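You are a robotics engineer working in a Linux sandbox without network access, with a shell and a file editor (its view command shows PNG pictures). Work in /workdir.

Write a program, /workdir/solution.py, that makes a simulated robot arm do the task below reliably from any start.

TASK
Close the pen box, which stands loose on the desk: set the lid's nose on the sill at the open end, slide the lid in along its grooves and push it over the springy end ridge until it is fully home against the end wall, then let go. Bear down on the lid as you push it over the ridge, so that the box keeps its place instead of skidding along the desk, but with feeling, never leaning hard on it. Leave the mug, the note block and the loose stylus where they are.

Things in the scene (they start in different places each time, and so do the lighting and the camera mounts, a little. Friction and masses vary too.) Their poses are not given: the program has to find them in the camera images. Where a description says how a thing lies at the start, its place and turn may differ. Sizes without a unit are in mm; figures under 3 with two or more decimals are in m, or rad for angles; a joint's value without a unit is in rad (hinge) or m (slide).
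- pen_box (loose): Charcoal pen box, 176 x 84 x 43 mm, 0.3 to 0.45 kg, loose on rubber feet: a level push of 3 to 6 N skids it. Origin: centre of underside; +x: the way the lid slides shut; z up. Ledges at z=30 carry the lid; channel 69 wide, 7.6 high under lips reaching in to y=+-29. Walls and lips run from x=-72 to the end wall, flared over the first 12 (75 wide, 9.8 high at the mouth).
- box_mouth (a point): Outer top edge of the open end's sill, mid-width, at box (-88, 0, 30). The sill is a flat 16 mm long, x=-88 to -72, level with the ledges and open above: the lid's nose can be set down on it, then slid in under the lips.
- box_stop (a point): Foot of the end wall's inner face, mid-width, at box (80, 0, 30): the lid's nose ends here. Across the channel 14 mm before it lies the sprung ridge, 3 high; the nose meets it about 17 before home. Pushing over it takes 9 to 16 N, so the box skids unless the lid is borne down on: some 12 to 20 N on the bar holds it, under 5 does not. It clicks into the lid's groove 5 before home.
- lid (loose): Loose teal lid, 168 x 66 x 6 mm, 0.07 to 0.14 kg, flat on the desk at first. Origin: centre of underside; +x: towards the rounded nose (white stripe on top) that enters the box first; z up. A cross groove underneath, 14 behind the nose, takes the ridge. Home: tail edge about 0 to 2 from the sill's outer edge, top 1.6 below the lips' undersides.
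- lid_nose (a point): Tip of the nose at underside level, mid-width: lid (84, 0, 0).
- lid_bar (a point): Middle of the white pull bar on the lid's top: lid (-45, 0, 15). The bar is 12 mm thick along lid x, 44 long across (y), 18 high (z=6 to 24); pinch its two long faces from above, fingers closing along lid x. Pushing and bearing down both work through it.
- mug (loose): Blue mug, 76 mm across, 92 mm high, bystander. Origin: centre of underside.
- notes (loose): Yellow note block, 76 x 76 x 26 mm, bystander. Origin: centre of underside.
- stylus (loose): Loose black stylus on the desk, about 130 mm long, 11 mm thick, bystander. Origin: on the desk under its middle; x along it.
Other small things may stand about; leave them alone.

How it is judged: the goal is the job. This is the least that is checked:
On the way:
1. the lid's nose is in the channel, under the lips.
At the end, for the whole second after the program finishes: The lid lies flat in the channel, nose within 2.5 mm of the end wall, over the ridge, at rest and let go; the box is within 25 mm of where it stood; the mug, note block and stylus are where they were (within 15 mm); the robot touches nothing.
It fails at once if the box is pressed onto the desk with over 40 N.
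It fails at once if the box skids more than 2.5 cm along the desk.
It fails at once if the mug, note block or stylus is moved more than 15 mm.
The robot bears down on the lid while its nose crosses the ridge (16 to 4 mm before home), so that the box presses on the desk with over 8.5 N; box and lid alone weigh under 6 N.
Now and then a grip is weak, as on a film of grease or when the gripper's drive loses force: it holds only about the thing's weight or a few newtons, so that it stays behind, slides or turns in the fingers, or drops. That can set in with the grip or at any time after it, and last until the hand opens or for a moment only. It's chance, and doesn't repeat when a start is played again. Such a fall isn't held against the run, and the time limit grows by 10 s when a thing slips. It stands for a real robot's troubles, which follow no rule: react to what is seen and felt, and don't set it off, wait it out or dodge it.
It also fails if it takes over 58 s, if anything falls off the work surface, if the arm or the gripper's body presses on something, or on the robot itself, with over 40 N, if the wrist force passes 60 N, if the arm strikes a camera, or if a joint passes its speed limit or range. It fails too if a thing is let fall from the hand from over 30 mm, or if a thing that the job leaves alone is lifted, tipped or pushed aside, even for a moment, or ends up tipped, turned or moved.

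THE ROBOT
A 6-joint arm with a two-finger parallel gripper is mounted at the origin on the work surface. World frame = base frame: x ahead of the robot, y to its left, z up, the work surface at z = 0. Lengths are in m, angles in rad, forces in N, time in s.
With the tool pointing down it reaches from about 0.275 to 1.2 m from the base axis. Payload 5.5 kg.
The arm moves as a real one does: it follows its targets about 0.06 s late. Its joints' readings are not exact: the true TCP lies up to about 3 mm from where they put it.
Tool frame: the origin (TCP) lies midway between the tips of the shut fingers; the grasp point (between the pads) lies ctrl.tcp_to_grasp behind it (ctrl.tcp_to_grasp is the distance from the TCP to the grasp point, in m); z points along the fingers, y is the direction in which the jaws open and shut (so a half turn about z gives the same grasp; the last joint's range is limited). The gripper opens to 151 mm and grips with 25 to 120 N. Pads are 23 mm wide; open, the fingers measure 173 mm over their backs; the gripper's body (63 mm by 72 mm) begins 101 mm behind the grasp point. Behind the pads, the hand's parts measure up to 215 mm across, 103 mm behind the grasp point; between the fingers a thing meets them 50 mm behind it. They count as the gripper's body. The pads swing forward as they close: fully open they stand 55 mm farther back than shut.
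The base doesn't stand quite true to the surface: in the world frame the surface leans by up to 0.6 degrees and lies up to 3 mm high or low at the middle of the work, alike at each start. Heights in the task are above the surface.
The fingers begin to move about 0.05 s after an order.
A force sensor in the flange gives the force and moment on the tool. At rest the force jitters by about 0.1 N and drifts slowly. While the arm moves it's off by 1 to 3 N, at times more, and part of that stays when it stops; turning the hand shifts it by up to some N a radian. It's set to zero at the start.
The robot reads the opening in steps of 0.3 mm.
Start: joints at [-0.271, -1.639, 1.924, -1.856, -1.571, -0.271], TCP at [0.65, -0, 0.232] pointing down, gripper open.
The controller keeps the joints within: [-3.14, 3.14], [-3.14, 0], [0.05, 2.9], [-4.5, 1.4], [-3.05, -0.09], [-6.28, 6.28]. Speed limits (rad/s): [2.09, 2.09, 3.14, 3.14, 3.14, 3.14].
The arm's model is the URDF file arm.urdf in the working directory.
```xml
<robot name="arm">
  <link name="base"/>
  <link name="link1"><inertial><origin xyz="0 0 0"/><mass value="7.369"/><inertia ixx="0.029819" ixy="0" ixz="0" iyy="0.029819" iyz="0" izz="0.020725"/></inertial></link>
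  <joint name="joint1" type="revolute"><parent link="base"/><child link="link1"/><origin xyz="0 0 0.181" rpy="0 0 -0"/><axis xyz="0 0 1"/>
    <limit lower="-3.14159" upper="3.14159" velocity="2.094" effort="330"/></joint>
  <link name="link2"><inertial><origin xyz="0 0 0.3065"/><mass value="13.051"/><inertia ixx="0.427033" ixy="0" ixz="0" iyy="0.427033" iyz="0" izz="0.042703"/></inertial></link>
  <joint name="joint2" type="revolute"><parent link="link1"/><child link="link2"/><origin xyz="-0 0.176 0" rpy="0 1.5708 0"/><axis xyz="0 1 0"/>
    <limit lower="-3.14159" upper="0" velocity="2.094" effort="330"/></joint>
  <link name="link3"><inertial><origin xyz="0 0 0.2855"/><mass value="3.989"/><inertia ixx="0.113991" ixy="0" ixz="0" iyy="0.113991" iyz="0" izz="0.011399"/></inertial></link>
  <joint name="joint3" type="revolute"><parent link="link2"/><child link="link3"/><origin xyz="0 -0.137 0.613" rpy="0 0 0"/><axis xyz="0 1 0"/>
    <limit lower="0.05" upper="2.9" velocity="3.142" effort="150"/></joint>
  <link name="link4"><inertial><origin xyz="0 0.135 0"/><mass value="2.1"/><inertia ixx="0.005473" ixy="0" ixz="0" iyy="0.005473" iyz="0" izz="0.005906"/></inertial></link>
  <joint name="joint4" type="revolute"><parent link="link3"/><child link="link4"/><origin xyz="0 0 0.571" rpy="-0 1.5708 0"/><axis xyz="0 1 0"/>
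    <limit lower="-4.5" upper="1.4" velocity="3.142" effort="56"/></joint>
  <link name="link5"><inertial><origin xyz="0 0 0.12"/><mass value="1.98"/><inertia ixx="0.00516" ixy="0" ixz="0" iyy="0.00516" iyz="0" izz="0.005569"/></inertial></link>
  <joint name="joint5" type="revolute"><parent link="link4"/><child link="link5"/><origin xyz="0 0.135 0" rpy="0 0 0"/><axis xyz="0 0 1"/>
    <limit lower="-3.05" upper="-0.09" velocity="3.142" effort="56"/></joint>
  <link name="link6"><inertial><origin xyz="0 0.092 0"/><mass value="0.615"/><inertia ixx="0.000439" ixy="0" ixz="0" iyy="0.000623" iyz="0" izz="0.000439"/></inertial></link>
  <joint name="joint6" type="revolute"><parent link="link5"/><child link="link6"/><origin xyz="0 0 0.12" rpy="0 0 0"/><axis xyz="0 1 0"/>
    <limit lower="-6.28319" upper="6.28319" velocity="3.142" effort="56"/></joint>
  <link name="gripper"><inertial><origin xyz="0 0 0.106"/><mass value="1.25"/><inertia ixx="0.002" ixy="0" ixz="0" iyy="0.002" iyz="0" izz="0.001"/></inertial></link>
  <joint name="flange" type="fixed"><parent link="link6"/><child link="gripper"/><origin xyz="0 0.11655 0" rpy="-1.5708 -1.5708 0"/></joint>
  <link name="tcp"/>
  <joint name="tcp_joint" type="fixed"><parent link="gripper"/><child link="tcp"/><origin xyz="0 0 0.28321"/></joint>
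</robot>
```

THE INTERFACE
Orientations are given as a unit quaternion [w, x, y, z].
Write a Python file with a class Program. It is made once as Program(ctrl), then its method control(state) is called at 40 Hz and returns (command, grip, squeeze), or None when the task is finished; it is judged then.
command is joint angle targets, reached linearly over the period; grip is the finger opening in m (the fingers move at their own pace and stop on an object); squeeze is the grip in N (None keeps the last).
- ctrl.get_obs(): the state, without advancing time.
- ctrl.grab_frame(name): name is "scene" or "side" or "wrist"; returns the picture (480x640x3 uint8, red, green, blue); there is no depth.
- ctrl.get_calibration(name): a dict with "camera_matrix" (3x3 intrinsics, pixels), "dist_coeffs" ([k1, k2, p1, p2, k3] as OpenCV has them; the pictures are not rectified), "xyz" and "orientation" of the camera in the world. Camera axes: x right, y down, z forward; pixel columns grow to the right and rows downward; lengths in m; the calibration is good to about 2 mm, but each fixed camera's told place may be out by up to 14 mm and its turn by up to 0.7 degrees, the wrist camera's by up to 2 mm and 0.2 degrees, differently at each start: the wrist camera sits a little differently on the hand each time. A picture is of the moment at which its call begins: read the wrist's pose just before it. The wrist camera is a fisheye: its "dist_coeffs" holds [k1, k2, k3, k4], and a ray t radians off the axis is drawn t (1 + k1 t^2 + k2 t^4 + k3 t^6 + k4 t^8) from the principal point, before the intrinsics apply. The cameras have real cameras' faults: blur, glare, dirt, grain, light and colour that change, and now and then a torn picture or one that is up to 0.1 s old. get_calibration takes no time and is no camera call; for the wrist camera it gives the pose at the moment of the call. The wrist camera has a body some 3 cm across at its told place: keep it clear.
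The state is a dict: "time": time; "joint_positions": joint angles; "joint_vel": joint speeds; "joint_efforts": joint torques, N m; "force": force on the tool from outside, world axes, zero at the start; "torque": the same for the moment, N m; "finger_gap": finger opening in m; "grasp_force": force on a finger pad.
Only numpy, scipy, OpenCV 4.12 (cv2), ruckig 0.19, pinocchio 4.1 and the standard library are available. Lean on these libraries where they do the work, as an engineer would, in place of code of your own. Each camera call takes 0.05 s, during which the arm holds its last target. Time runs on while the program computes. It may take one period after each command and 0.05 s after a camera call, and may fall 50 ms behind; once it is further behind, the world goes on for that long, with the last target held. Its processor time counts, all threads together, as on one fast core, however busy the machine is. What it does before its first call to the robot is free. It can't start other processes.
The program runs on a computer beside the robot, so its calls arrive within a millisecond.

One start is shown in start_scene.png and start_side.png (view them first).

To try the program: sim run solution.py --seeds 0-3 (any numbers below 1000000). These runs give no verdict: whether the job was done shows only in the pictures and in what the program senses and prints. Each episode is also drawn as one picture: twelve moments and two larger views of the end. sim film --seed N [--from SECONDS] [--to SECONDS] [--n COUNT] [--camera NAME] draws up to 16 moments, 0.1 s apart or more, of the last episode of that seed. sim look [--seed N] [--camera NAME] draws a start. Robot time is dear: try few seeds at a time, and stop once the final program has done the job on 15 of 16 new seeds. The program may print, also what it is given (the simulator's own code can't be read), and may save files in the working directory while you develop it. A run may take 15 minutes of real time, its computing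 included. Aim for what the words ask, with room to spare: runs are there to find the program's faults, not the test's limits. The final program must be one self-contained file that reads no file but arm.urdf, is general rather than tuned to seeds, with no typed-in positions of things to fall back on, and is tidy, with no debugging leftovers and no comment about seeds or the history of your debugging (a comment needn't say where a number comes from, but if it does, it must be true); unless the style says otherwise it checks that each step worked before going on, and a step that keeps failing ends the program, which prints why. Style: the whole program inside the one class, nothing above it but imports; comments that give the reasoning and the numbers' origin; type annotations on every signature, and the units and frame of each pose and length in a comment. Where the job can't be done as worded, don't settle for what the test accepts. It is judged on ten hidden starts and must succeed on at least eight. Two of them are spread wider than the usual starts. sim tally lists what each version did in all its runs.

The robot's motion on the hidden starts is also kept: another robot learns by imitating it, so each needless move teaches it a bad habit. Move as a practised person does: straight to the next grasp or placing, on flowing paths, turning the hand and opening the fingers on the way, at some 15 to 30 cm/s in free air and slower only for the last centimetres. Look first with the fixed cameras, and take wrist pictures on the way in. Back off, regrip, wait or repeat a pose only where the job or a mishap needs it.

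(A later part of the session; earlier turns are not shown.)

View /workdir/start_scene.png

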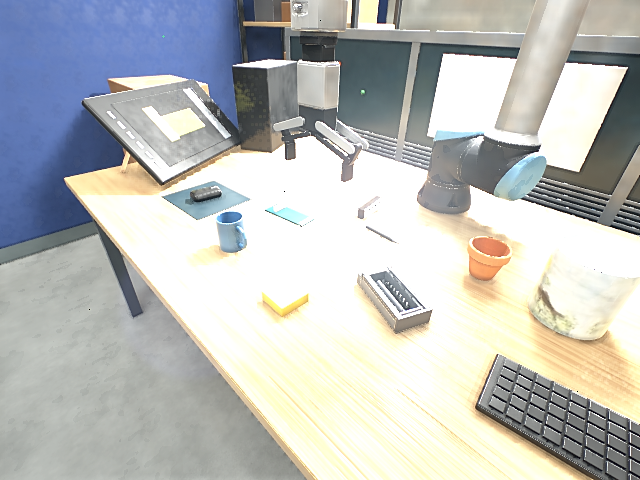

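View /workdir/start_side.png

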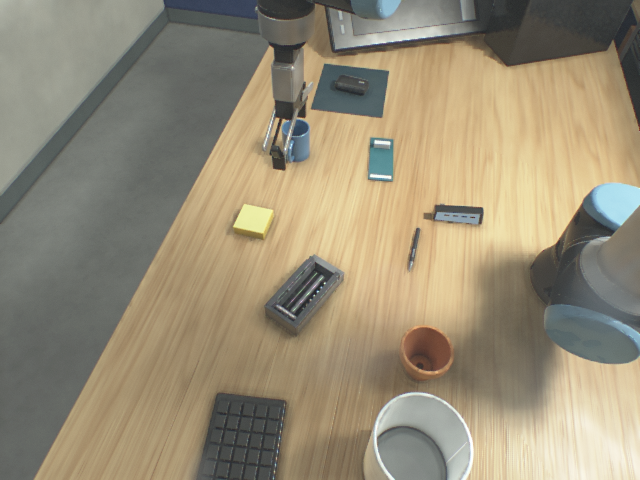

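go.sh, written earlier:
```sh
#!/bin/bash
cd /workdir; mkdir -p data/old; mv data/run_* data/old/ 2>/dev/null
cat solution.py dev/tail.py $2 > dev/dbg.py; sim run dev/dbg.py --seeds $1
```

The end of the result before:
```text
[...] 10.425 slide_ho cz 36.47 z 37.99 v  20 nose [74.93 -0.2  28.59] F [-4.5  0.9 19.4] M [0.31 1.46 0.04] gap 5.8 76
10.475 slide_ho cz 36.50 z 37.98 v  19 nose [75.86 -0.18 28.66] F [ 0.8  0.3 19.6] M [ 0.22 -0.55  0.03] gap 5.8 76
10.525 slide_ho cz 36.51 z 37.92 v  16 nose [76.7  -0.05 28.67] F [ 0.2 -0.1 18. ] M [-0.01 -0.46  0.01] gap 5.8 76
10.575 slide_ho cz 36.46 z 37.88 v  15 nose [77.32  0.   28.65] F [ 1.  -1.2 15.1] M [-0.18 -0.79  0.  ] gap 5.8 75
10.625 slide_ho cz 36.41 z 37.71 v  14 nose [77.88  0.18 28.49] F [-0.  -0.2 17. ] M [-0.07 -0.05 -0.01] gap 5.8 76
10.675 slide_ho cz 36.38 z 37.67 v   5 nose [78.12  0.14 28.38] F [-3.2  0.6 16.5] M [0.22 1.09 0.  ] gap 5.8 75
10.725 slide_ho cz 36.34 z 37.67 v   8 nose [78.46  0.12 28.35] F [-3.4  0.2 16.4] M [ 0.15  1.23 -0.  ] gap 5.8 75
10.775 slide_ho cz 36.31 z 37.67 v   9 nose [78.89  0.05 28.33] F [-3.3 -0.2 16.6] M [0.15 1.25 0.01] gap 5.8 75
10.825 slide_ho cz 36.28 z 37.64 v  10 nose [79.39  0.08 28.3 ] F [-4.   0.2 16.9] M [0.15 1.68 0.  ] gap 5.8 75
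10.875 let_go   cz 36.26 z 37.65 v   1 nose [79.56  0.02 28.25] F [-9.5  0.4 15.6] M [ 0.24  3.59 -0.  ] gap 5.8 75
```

```bash
cd /workdir; cat -n solution.py | sed -n 1,430p
```

```bash
cd /workdir; cat -n solution.py | sed -n '431,$p'
```

```bash
cd /workdir; cat dev/go.sh dev/fault.py dev/tail.py dev/ed.py; sim tally
```

```text
     1	from collections import deque
     2	from collections.abc import Callable, Iterator, Sequence
     3	from types import SimpleNamespace
     4	from typing import Any
     5	
     6	import cv2
     7	import numpy as np
     8	import pinocchio as pin
     9	import ruckig
    10	from scipy.interpolate import BSpline
    11	from scipy.linalg import block_diag
    12	from scipy.ndimage import binary_dilation
    13	from scipy.spatial.transform import Rotation
    14	
    15	
    16	class Program:
    17	    """Closes the pen box: pick the lid by its bar, set its nose on the sill, slide it home.
    18	
    19	    Units are m, rad, N and s unless a comment says mm or px. A "pose" is the vector
    20	    [x, y, z, roll, pitch, yaw], in the world frame unless said otherwise. The "hand" frame has
    21	    its origin at the TCP, x along the jaws' travel and z up the fingers, so it is parallel to
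    22	    the lid's frame while the lid is held. Steps are generators that yield once a control period.
    23	    """
    24	
    25	    class Mishap(Exception):
    26	        """A step did not work; the job is taken up again from what the cameras then show."""
    27	
    28	    class Slip(Mishap):
    29	        """The lid has moved in the fingers or left them."""
    30	
    31	    DT = 0.025  # s, the control period
    32	    RETRIES = 3  # after slips, and as many again after other mishaps
    33	    TOOL_IN_HAND = np.array([[0.0, -1, 0], [-1, 0, 0], [0, 0, -1]])  # the tool's axes, hand frame
    34	
    35	    # Geometry from the task's description, m.
    36	    NOSE = np.array([0.084, 0.0, 0.0])  # lid frame
    37	    BAR_X, LID_TOP = -0.045, 0.006  # lid frame
    38	    SILL_Z, LIPS_X, STOP_X = 0.030, -0.072, 0.080  # box frame
    39	    LANDING_X = -0.080  # box frame: the nose is set down on the sill's middle
    40	    CARRY_Z = 0.052  # the lid's underside above the desk: clears the 43 mm box
    41	    TOUCH_SPEED = 0.015  # m/s
    42	
    43	    # The shut fingertips stand 4 mm above the lid's top: clear of it despite the errors in
    44	    # height, with 14 of the bar's 18 mm between the pads. m, lid frame.
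    45	    TIP_Z = LID_TOP + 0.004
    46	    OPENING = 0.036  # m: 12 mm of play each side of the bar
    47	    SQUEEZE = 70.0  # N
    48	    GAP_ON_BAR = (0.002, 0.014)  # m: squeezed, the 12 mm bar reads about 6 mm
    49	
    50	    # The lid goes in nose down, or the groove under it hooks on the sill's edge.
    51	    DIP = 0.045  # rad
    52	    # Measured: the pads let the lid pitch by 1 rad for 17 N m, and the arm gives 1 mm for some 20 N.
    53	    PITCH_STIFFNESS, ARM_STIFFNESS = 17.0, 20e3
    54	    SENSOR_HEIGHT = 0.41  # m: measured ratio of the sensed moment to a level force on the lid
    55	    RESTING = 3.0  # N downward: keeps the lid on the ledges while it slides
    56	    BEARING, MOST_BEARING = 18.0, 21.0  # N downward over the ridge: slippery feet need all of the task's 20
    57	
    58	    # Edges to look for: x0, y0, x1, y1, z (mm, the thing's frame), then how strongly the left of
    59	    # the edge is (a) less orange and (b) brighter than its right, and its weight in the fine fit.
    60	    # The stripe's place and the rim's height were measured in pictures; the rest is from the task.
    61	    # The box's lower edges are left out because its walls mirror the desk. Nose and ridge are too
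    62	    # fine for the blurred wrist camera to place, and serve only to tell which end is which.
    63	    LID_EDGES = (
    64	        (-80, -33, 66, -33, 4, 1, 0, 1), (66, 33, -80, 33, 6, 1, 0, 1),  # sides
    65	        (-84, 30, -84, -30, 6, 1, 0, 1), (84, -30, 84, 30, 4, 1, 0, 0),  # tail, nose
    66	        (78, -26, 78, 26, 6, -0.5, 1, 1), (68, 26, 68, -26, 6, -0.5, 1, 1),  # stripe
    67	        (70, -28, 76, -28, 6, -0.5, 1, 1), (76, 28, 70, 28, 6, -0.5, 1, 1),  # stripe's ends
    68	        (-39, -20, -39, 20, 24, -0.5, 1, 0.7), (-51, 20, -51, -20, 24, -0.5, 1, 0.7),  # bar
    69	    )
    70	    BOX_EDGES = (
    71	        (-56, -42, 86, -42, 41, 1, 0, 1), (86, 42, -56, 42, 41, 1, 0, 1),  # rim
    72	        (88, -38, 88, 38, 41, 1, 0, 0.7),  # end wall
    73	        (76, -29, -56, -29, 41, 0, 1, 1), (-56, 29, 76, 29, 41, 0, 1, 1),  # lips
    74	        (-88, 38, -88, -38, 30, 1, 0.5, 1), (-72, -24, -72, 24, 30, 0, 1, 1),  # sill
    75	        (69, -22, 69, 22, 32, 0, 1, 0), (63, 22, 63, -22, 32, 0, 1, 0),  # ridge
    76	    )
    77	    # Standard deviation of a pose on the desk as the fixed cameras give it (m, rad): their place
    78	    # is out by up to 14 mm and 0.7 degrees; the desk by 3 mm in height and 0.6 degrees in lean.
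    79	    DESK_SPREAD = np.array([0.012, 0.012, 0.003, 0.004, 0.004, 0.03])
    80	    NUDGE = np.diag([0.004, 0.004, 0, 0, 0, 0.01]) ** 2  # pose covariance: how the lid may shift the box
    81	    CELL = 0.005  # m, the side of a cell in top views of the desk
    82	
    83	    def __init__(self, ctrl: Any) -> None:
    84	        cv2.setNumThreads(1)
    85	        self.ctrl = ctrl
    86	        self.state: dict[str, Any] = {}
    87	        self.arm = pin.buildModelFromUrdf("arm.urdf")
    88	        self.arm_data = self.arm.createData()
    89	        self.tcp = self.arm.getFrameId("tcp")
    90	        self.to_linear = ((np.arange(256) / 255) ** 2.2).astype(np.float32)  # undoes the gamma
    91	        # World x, y (m) of the top views' cells: the arm's reach ahead of it.
    92	        self.grid = np.dstack(np.meshgrid(0.1 + self.CELL * np.arange(200),
    93	                                          -0.7 + self.CELL * np.arange(280), indexing="ij"))
    94	        self.lid = self._thing(self.LID_EDGES)
    95	        self.box = self._thing(self.BOX_EDGES)
    96	        self.crossings = self._thing([edge for edge in self.LID_EDGES if edge[0] == edge[2] and edge[7]])
    97	        self.held: np.ndarray | None = None  # the lid's pose in the hand frame while it is held
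    98	        self.held_cov = np.zeros((6, 6))
    99	        self.clutter: np.ndarray | None = None  # world x, y (m) of the cells that other things take up
   100	        self.tall = np.zeros((0, 2))  # those of them that reach to carrying height
   101	        self.joints: np.ndarray | None = None  # rad, the last command
   102	        self.hand = np.zeros(6)  # the hand's commanded pose
   103	        self.trail: deque[np.ndarray] = deque(maxlen=5)  # [time, *pose] of the last commands
   104	        self.tare = np.zeros(6)  # N and N m, world axes: the readings with nothing touched
   105	        self.readings: deque[np.ndarray] = deque(maxlen=3)  # the last of them
   106	        self.opening = self.OPENING  # m, commanded
   107	        self.gap = 0.0  # m, the finger gap that the grip began with
   108	        self.steps = self._job()
   109	
   110	    def control(self, state: dict[str, Any]) -> tuple[np.ndarray, float, float] | None:
   111	        self.state = state
   112	        self.readings.append(np.r_[state["force"], state["torque"]])
   113	        if self.joints is None:
   114	            self.joints = np.array(state["joint_positions"])
   115	            self.hand = self._hand_now()
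   116	        try:
   117	            next(self.steps)
   118	        except StopIteration:
   119	            return None
   120	        self.trail.append(np.r_[state["time"], self.hand])
   121	        self.joints = self._solve_joints(self.hand)
   122	        return self.joints, self.opening, self.SQUEEZE
   123	
   124	    # ------------------------------------------------------------------ the job
   125	
   126	    def _job(self) -> Iterator[None]:
   127	        troubles: list[Program.Mishap] = []
   128	        felt_home = False
   129	        while True:
   130	            try:
   131	                if troubles:
   132	                    yield from self._recover(troubles[-1])
   133	                if self.box.pose is None or self.lid.pose is None:
   134	                    self._survey()
   135	                if not felt_home:
   136	                    if self.held is None:
   137	                        yield from self._pick()
   138	                    if not self._in_channel():
   139	                        yield from self._carry()
   140	                        yield from self._set_on_sill()
   141	                    yield from self._slide_home()
   142	                    felt_home = True
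   143	                yield from self._let_go()
   144	                yield from self._rise(0.05)
   145	                seen = self._look_again()
   146	                if seen and self._nose_in_box()[0] < self.STOP_X - 0.006:  # the picture is good to 3 mm
   147	                    felt_home = False
   148	                    raise self.Mishap("the lid lies short of the end wall")
   149	                print("The box is closed." if seen else "The lid was felt home; the camera could not confirm it.")
   150	                return
   151	            except self.Mishap as mishap:
   152	                troubles.append(mishap)
   153	                print(f"{self.state['time']:.1f} s: {mishap}")
   154	                yield from self._halt()
   155	            slips = sum(isinstance(trouble, self.Slip) for trouble in troubles)
   156	            if max(slips, len(troubles) - slips) > self.RETRIES:
   157	                if self.held is not None and self.box.pose is not None:
   158	                    if not self._in_channel():
   159	                        yield from self._put_down()
   160	                    yield from self._let_go()
   161	                    yield from self._rise(0.05)
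   162	                print(f"Giving up, as the retries are spent: {troubles[-1]}")
   163	                return
   164	
   165	    def _survey(self) -> None:
   166	        """Finds lid and box, whichever is not known, with the fixed cameras."""
   167	        views = [self._look(name) for name in ("side", "scene")]
   168	        for name, thing in (("lid", self.lid), ("box", self.box)):
   169	            if thing.pose is None:
   170	                thing.pose = self._find(views, thing)
   171	                thing.cov = np.diag(self.DESK_SPREAD ** 2)
   172	            if thing.pose is None:
   173	                raise self.Mishap(f"the fixed cameras do not find the {name}")
   174	        if self.clutter is None:
   175	            self._map_clutter(views)
   176	
   177	    def _map_clutter(self, views: Sequence[SimpleNamespace]) -> None:
   178	        """Notes where other things lie and stand: wherever both cameras see no plain wood."""
   179	        lying = np.ones(self.grid.shape[:2], bool)
   180	        standing = lying.copy()
   181	        for view in views:
   182	            self._hide(view, self.lid.pose, (-0.11, 0.11), (-0.06, 0.06), (0, 0.024))
   183	            self._hide(view, self.box.pose, (-0.11, 0.11), (-0.065, 0.065), (0, 0.043))
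   184	            for z in (0.005, self.CARRY_Z):
   185	                top = self._top_view(view, view.rgb, z)
   186	                ratio = np.log((top + 10.0) / (cv2.medianBlur(top, 51) + 10.0))  # to the wood round about
   187	                other = self._top_view(view, view.hidden, z) == 0
   188	                tint = ratio[..., 1:].max(2) - ratio[..., 0]  # shadows leave it at zero
   189	                # The masks are grown by 10 and 20 mm, since the cameras do not quite agree.
   190	                standing &= binary_dilation(other & (tint > 0.3), iterations=2)
   191	                if z < self.CARRY_Z:
   192	                    lying &= binary_dilation(other & ((tint > 0.14) | (ratio[..., 0] < -0.25)), iterations=4)
   193	        self.clutter, self.tall = self.grid[lying], self.grid[standing]
   194	
   195	    def _pick(self) -> Iterator[None]:
   196	        """Comes down on the bar in one curve, taking wrist pictures on the way, and pinches it."""
   197	        def look() -> None:
   198	            self._track(self._look("wrist"), self.lid)
   199	
   200	        def watch(left: float) -> None:
   201	            if left < 0.025 and not self._seen_close(self.lid):
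   202	                raise self.Mishap("the wrist camera does not find the lid where it was expected")
   203	            if self._force()[2] > 12.0:  # the stall for a picture alone can read 8 N
   204	                raise self.Mishap("the fingers touched something on the way down")
   205	
   206	        self.opening = self.OPENING
   207	        self._zero_sensor()
   208	        goal, way = self._grasp(), []
   209	        if not self._over_bar():
   210	            drop = self.hand[2] - goal[2]
   211	            height = min(0.13, drop)  # m: the curve passes over anything as high as the mug
   212	            way = [(self.hand + self._raised(goal, drop - 0.2 * height)) / 2,
   213	                   self._raised(goal, height), self._raised(goal, height / 2)]
   214	        yield from self._glide(way, self._grasp, looks={0.08: look, 0.04: look, 0.018: look}, watch=watch)
   215	        for _ in range(24):  # 0.6 s: time enough to shut fully
   216	            # Briskly up to the bar, then gently, or the pads knock the lid against the desk.
   217	            self.opening = max(min(self.opening - 0.04 * self.DT, 0.015), 0.0)
   218	            # The pads swing forward as they close, so the hand gives way to what they push down.
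   219	            self.hand[2] += 2e-5 * max(self._force()[2] - 4.0, 0.0)
   220	            yield
   221	            if self.state["grasp_force"] > 0.95 * self.SQUEEZE:
   222	                break
   223	        self.opening, self.gap = 0.0, self.state["finger_gap"]
   224	        if not self.GAP_ON_BAR[0] < self.gap < self.GAP_ON_BAR[1]:
   225	            raise self.Mishap(f"the fingers closed to {1000 * self.gap:.1f} mm, not on the bar")
   226	        if self.state["grasp_force"] < 0.5 * self.SQUEEZE:
   227	            raise self.Mishap(f"the grip is only {self.state['grasp_force']:.0f} N")
   228	        # The pads centre the bar and square the lid; height and side offset stay as they were.
   229	        self.held = np.r_[-self.BAR_X, self._relative(self.hand, self.lid.pose)[1:3], 0, 0, 0]
   230	        self.held_cov = np.diag(np.array([0.0015, 0.002, 0.002, 0.004, 0.004, 0.003]) ** 2)
   231	
   232	    def _carry(self) -> Iterator[None]:
   233	        """Takes the lid in an arc to just above the sill, low and nose first so the box stays in view."""
   234	        def over_sill() -> np.ndarray:
   235	            return self._hand_for((self.LANDING_X, 0, self.SILL_Z + 0.005), self.DIP)
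   236	
   237	        def look() -> None:
   238	            view = self._look("wrist")
   239	            self._check_hold(view)
   240	            self._track(view, self.box)
   241	
   242	        def watch(left: float) -> None:
   243	            self._check_gap()
   244	            if np.linalg.norm(self._force()) > 20.0:
   245	                raise self.Mishap("the lid caught on something")
   246	            if left < 0.025 and not self._seen_close(self.box):
   247	                raise self.Mishap("the wrist camera does not find the box where it was expected")
   248	
   249	        if not self._seen_close(self.box):  # so far the desk under the lid is the best guide to its height
   250	            self.box.pose[2], self.box.cov[2, 2] = np.clip(self.lid.pose[2], -0.005, 0.005), 0.002 ** 2
   251	        start = self._lift_off()
   252	        run = np.clip(-self._relative(over_sill(), self.hand)[0], 0.06, 0.14)  # m along the box's axis
   253	        ending = [self._hand_for((self.LANDING_X - 0.025, 0, self.CARRY_Z), self.DIP),
   254	                  self._hand_for((self.LANDING_X, 0, self.CARRY_Z - 0.004), self.DIP)]
   255	        behind = self._hand_for((self.LANDING_X - 0.5 * run, 0, self.CARRY_Z + 0.004), 0.0)
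   256	        middle = self._between(start[-1], [behind], ending[0])
   257	        yield from self._glide([*start, *middle, *ending], over_sill, end_speed=self.TOUCH_SPEED, watch=watch,
   258	                               looks={-0.025: lambda: self._check_hold(self._look("wrist")),
   259	                                      0.075: look, 0.042: look, 0.018: look})
   260	
   261	    def _set_on_sill(self) -> Iterator[None]:
   262	        """Lowers the nose until it is felt on the sill, which also settles the heights."""
   263	        self._zero_sensor()
   264	        while (load := np.mean(self.readings, axis=0)[2] - self.tare[2]) < 1.8:
   265	            self._check_gap()
   266	            if self._nose_in_box()[2] < self.SILL_Z - 0.011:
   267	                raise self.Mishap("the nose missed the sill")
   268	            self.hand[2] -= self.TOUCH_SPEED * self.DT
   269	            yield
   270	        give = load * (self.NOSE[0] - self.BAR_X) ** 2 / self.PITCH_STIFFNESS  # m
   271	        miss = self._nose_in_box()[2] + give - self.SILL_Z  # m
   272	        # Box and lid were each misjudged along the camera's rays, as their covariances record,
   273	        # so sharing out the error in height also mends the error across the channel.
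   274	        variance = self.box.cov[2, 2] + self.held_cov[2, 2]
   275	        self.box.pose[:3] += miss * self.box.cov[:3, 2] / variance
   276	        self.held[:3] -= miss * self.held_cov[:3, 2] / variance
   277	
   278	    def _slide_home(self) -> Iterator[None]:
   279	        """Slides the lid along the box's axis while the downward and sideways forces are servoed.
   280	
   281	        The cameras place the end wall only to some 4 mm, so the finish goes by feel: the push
   282	        rises at the ridge, falls away at the click and rises again at the wall.
   283	        """
   284	        x, _, z = self._place(self._relative(self.box.pose, self._lid_now(self.hand)), self.NOSE)
   285	        y, speed, jammed, astray = 0.0, 0.0, 0, None
   286	        ridge_at, clicked = None, False  # ridge_at: the m left when the ridge was first felt
   287	        dipped = not self._in_channel()
   288	        # A lid taken up again this near the wall may have clicked already: then distance must do.
   289	        nearly_home = x > self.STOP_X - 0.008
   290	        while True:
   291	            self._check_gap()
   292	            left = self.STOP_X - self._nose_in_box()[0]  # m to go
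   293	            force, moment = (self.readings[-1] - self.tare).reshape(2, 3) @ self._matrix(self.box.pose)[:3, :3]
   294	            lever = max(left - 0.039, 0.0)  # m from the bar to the sill's edge, where the lid rests
   295	            # Level forces (N) are taken from the moments, which are far less noisy.
   296	            down, side = force[2], moment[0] / self.SENSOR_HEIGHT
   297	            push = (moment[1] + lever * down) / self.SENSOR_HEIGHT
   298	            resistance = push - 0.25 * down  # beyond the lid's measured friction on the ledges
   299	            if left > 0.028:
   300	                jammed = jammed + 1 if resistance > 3.0 else 0
   301	                if jammed >= 2:
   302	                    raise self.Mishap("the lid jammed on its way in")
   303	            elif ridge_at is None:
   304	                ridge_at = left if resistance > 3.0 else None
   305	            elif not clicked:
   306	                clicked = resistance < 0.0 and left < 0.012
   307	            elif resistance > 5.0:
   308	                return
   309	            if nearly_home and left < -0.003:
   310	                return
   311	            if left < -0.014:
   312	                raise self.Mishap("no click and end wall were felt")
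   313	
   314	            # The load goes on only once the bar is over the box, or the box would tip.
   315	            bear = np.interp(left, [0.030, 0.048, 0.1, 0.14], [self.BEARING, self.RESTING, self.RESTING, 2.0])
   316	            # Slow through the flare, brisk along the channel, slow over the ridge (m/s).
   317	            wanted = np.interp(left, [0.022, 0.062, 0.110, 0.138], [0.014, 0.085, 0.085, 0.03])
   318	            if clicked:
   319	                wanted = 0.01
   320	            elif ridge_at is not None and ridge_at - left > 0.0135:
   321	                # The click comes 12 mm after the ridge is met; if it is overdue the box is skidding.
   322	                bear, wanted = self.MOST_BEARING + 3.0, 0.005
   323	            elif ridge_at is not None:
   324	                bear = np.clip(1.3 * push, bear, self.MOST_BEARING)  # a stiff ridge gets a little more
   325	            if not clicked and left < 0.024 and down < 0.75 * self.BEARING:
   326	                wanted = 0.0  # never onto the ridge without the load
   327	            speed += np.clip(wanted - speed, -0.3 * self.DT, 0.2 * self.DT)
   328	            x += speed * self.DT
   329	            # The loaded arm flexes sideways, which would use up the grip of the box's feet.
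   330	            y = np.clip(y + 2e-5 * (side - np.clip(side, -0.7, 0.7)), -0.005, 0.005)
   331	            give = lever ** 2 / self.PITCH_STIFFNESS + 1 / self.ARM_STIFFNESS  # m/N
   332	            z += np.clip(0.22 * min(give, 2e-4) * (down - bear), -0.0003, 0.0003)
   333	            if not self.SILL_Z - 0.013 < z < self.SILL_Z + 0.008:
   334	                raise self.Mishap("the lid is not resting on the ledges")
   335	            # The groove has crossed the sill's edge once the nose is at x = -68 mm.
   336	            target = self._hand_for((x, y, z), dipped * np.interp(x, [-0.061, -0.030], [self.DIP, 0.0]))
   337	            astray = self.hand - target if astray is None else 0.8 * astray  # fades out the start's offset
   338	            self.hand = target + astray
   339	            yield
   340	
   341	    def _let_go(self) -> Iterator[None]:
   342	        """Opens the fingers; that also draws them back and so takes the load off."""
   343	        if self.held is not None:
   344	            self.lid.pose, self.held = self._lid_now(), None
   345	        self.opening = self.OPENING
   346	        for _ in range(40):
   347	            if self.state["finger_gap"] > 0.022:
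   348	                return
   349	            yield
   350	
   351	    def _rise(self, height: float) -> Iterator[None]:
   352	        """Lifts the empty hand by height (m), levelling it."""
   353	        top = self._raised(self.hand, height) * [1, 1, 1, 0, 0, 1]
   354	        yield from self._glide([self._raised(self.hand, 0.6 * height)], lambda: top)
   355	
   356	    # ------------------------------------------------------------------ checks and recovery
   357	
   358	    def _check_gap(self) -> None:
   359	        gap = self.state["finger_gap"]
   360	        if abs(gap - self.gap) > 0.002:  # a sound grip keeps its gap to 0.7 mm under any load here
   361	            raise self.Slip(f"the finger gap went from {1000 * self.gap:.1f} to {1000 * gap:.1f} mm")
   362	
   363	    def _check_hold(self, view: SimpleNamespace) -> None:
   364	        """Refines the lid's pose in the hand; two pictures running must agree that it has slipped."""
   365	        spread = np.array([0.003, 0.003, 0.006, 0.04, 0.04, 0.004])
   366	        for retake in (False, True):
   367	            view = self._look("wrist") if retake else view
   368	            pose, cov, matched = self._fit(view, self.lid, self._lid_now(view.hand), spread)
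   369	            if matched < 0.4:
   370	                return  # a spoilt picture says nothing; the finger gap still keeps watch
   371	            held = self._relative(view.hand, pose)
   372	            moved = held - self.held
   373	            # Glare makes the lid look nearer, whereas slipping can only take it down.
   374	            if moved[2] > -0.006 and np.all(abs(moved) < [0.006, 0.006, 0.015, 0.07, 0.06, 0.04]):
   375	                turn = block_diag(self._matrix(view.hand)[:3, :3].T, np.eye(3))
   376	                cov = turn @ (cov + self._depth_cov(view, pose, 0.02)) @ turn.T
   377	                self.held, self.held_cov = self._fuse(self.held, self.held_cov, held, cov)
   378	                return
   379	        raise self.Slip("the lid has moved in the fingers")
   380	
   381	    def _recover(self, trouble: Exception) -> Iterator[None]:
   382	        """Gets back to a state from which the job can go on, with as little motion as will do."""
   383	        if self.lid.pose is None or self.box.pose is None:
   384	            return
   385	        if self.held is not None and not self._in_channel():
   386	            self.box.cov += self.NUDGE
   387	            if not isinstance(trouble, self.Slip):
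   388	                # Still well held: the carry backs off the box and makes a new approach.
   389	                self.box.pose = self.box.pose if self._seen_close(self.box) else None
   390	                return
   391	            yield from self._put_down()
   392	        yield from self._let_go()
   393	        if not self._look_again():
   394	            yield from self._rise(max(0.15 - self.hand[2], 0.02))
   395	            if not self._look_again() and not self._in_channel():
   396	                self.lid.pose = None
   397	                self._survey()
   398	                self._look_again()  # the fixed cameras take it to lie flat, which it may not
   399	        elif not self._over_bar() and self.hand[2] < self._grasp()[2] + 0.035:
   400	            yield from self._rise(0.045)
   401	
   402	    def _put_down(self) -> Iterator[None]:
   403	        """Lowers the lid onto the nearest free place on the way back to where it was picked up."""
   404	        def still_there(left: float = 0.0) -> None:
   405	            if self.state["finger_gap"] < self.GAP_ON_BAR[0]:
   406	                raise self.Slip("the lid has dropped")
   407	
   408	        origin = self._near(self._compose(self.lid.pose, self._relative(self.held, np.zeros(6))))
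   409	        here, taken = np.r_[self.hand[:2], origin[2], 0, 0, self.hand[5]], self._taken()
   410	        place = next((place for place in np.linspace(here, origin, 16) if self._room(place, taken) > 0.015), origin)
   411	        above = self._raised(place, 0.014)  # m: the lid may hang that much lower than it did
   412	        try:
   413	            still_there()
   414	            if np.linalg.norm((self.hand - place)[:2]) > 0.005:
   415	                way, ending = self._lift_off(), self._at_height(place, self.CARRY_Z)
   416	                way += [*self._between(way[-1], [], ending), ending]
   417	                yield from self._glide(way, lambda: above, end_speed=self.TOUCH_SPEED, watch=still_there)
   418	            elif self.hand[2] > above[2] + 0.003:
   419	                yield from self._glide([], lambda: above, end_speed=self.TOUCH_SPEED, watch=still_there)
   420	            self._zero_sensor()
   421	            while self.hand[2] > place[2] - 0.002 and self._force()[2] < 4.0:
   422	                still_there()
   423	                self.hand[2] -= self.TOUCH_SPEED * self.DT
   424	                yield
   425	        except self.Slip as slip:
   426	            print(f"{self.state['time']:.1f} s: {slip}")
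   427	            self.lid.pose, self.held, self.opening = self._lid_now(), None, self.OPENING
   428	            yield from self._halt()
   429	
   430	    def _look_again(self) -> bool:
```

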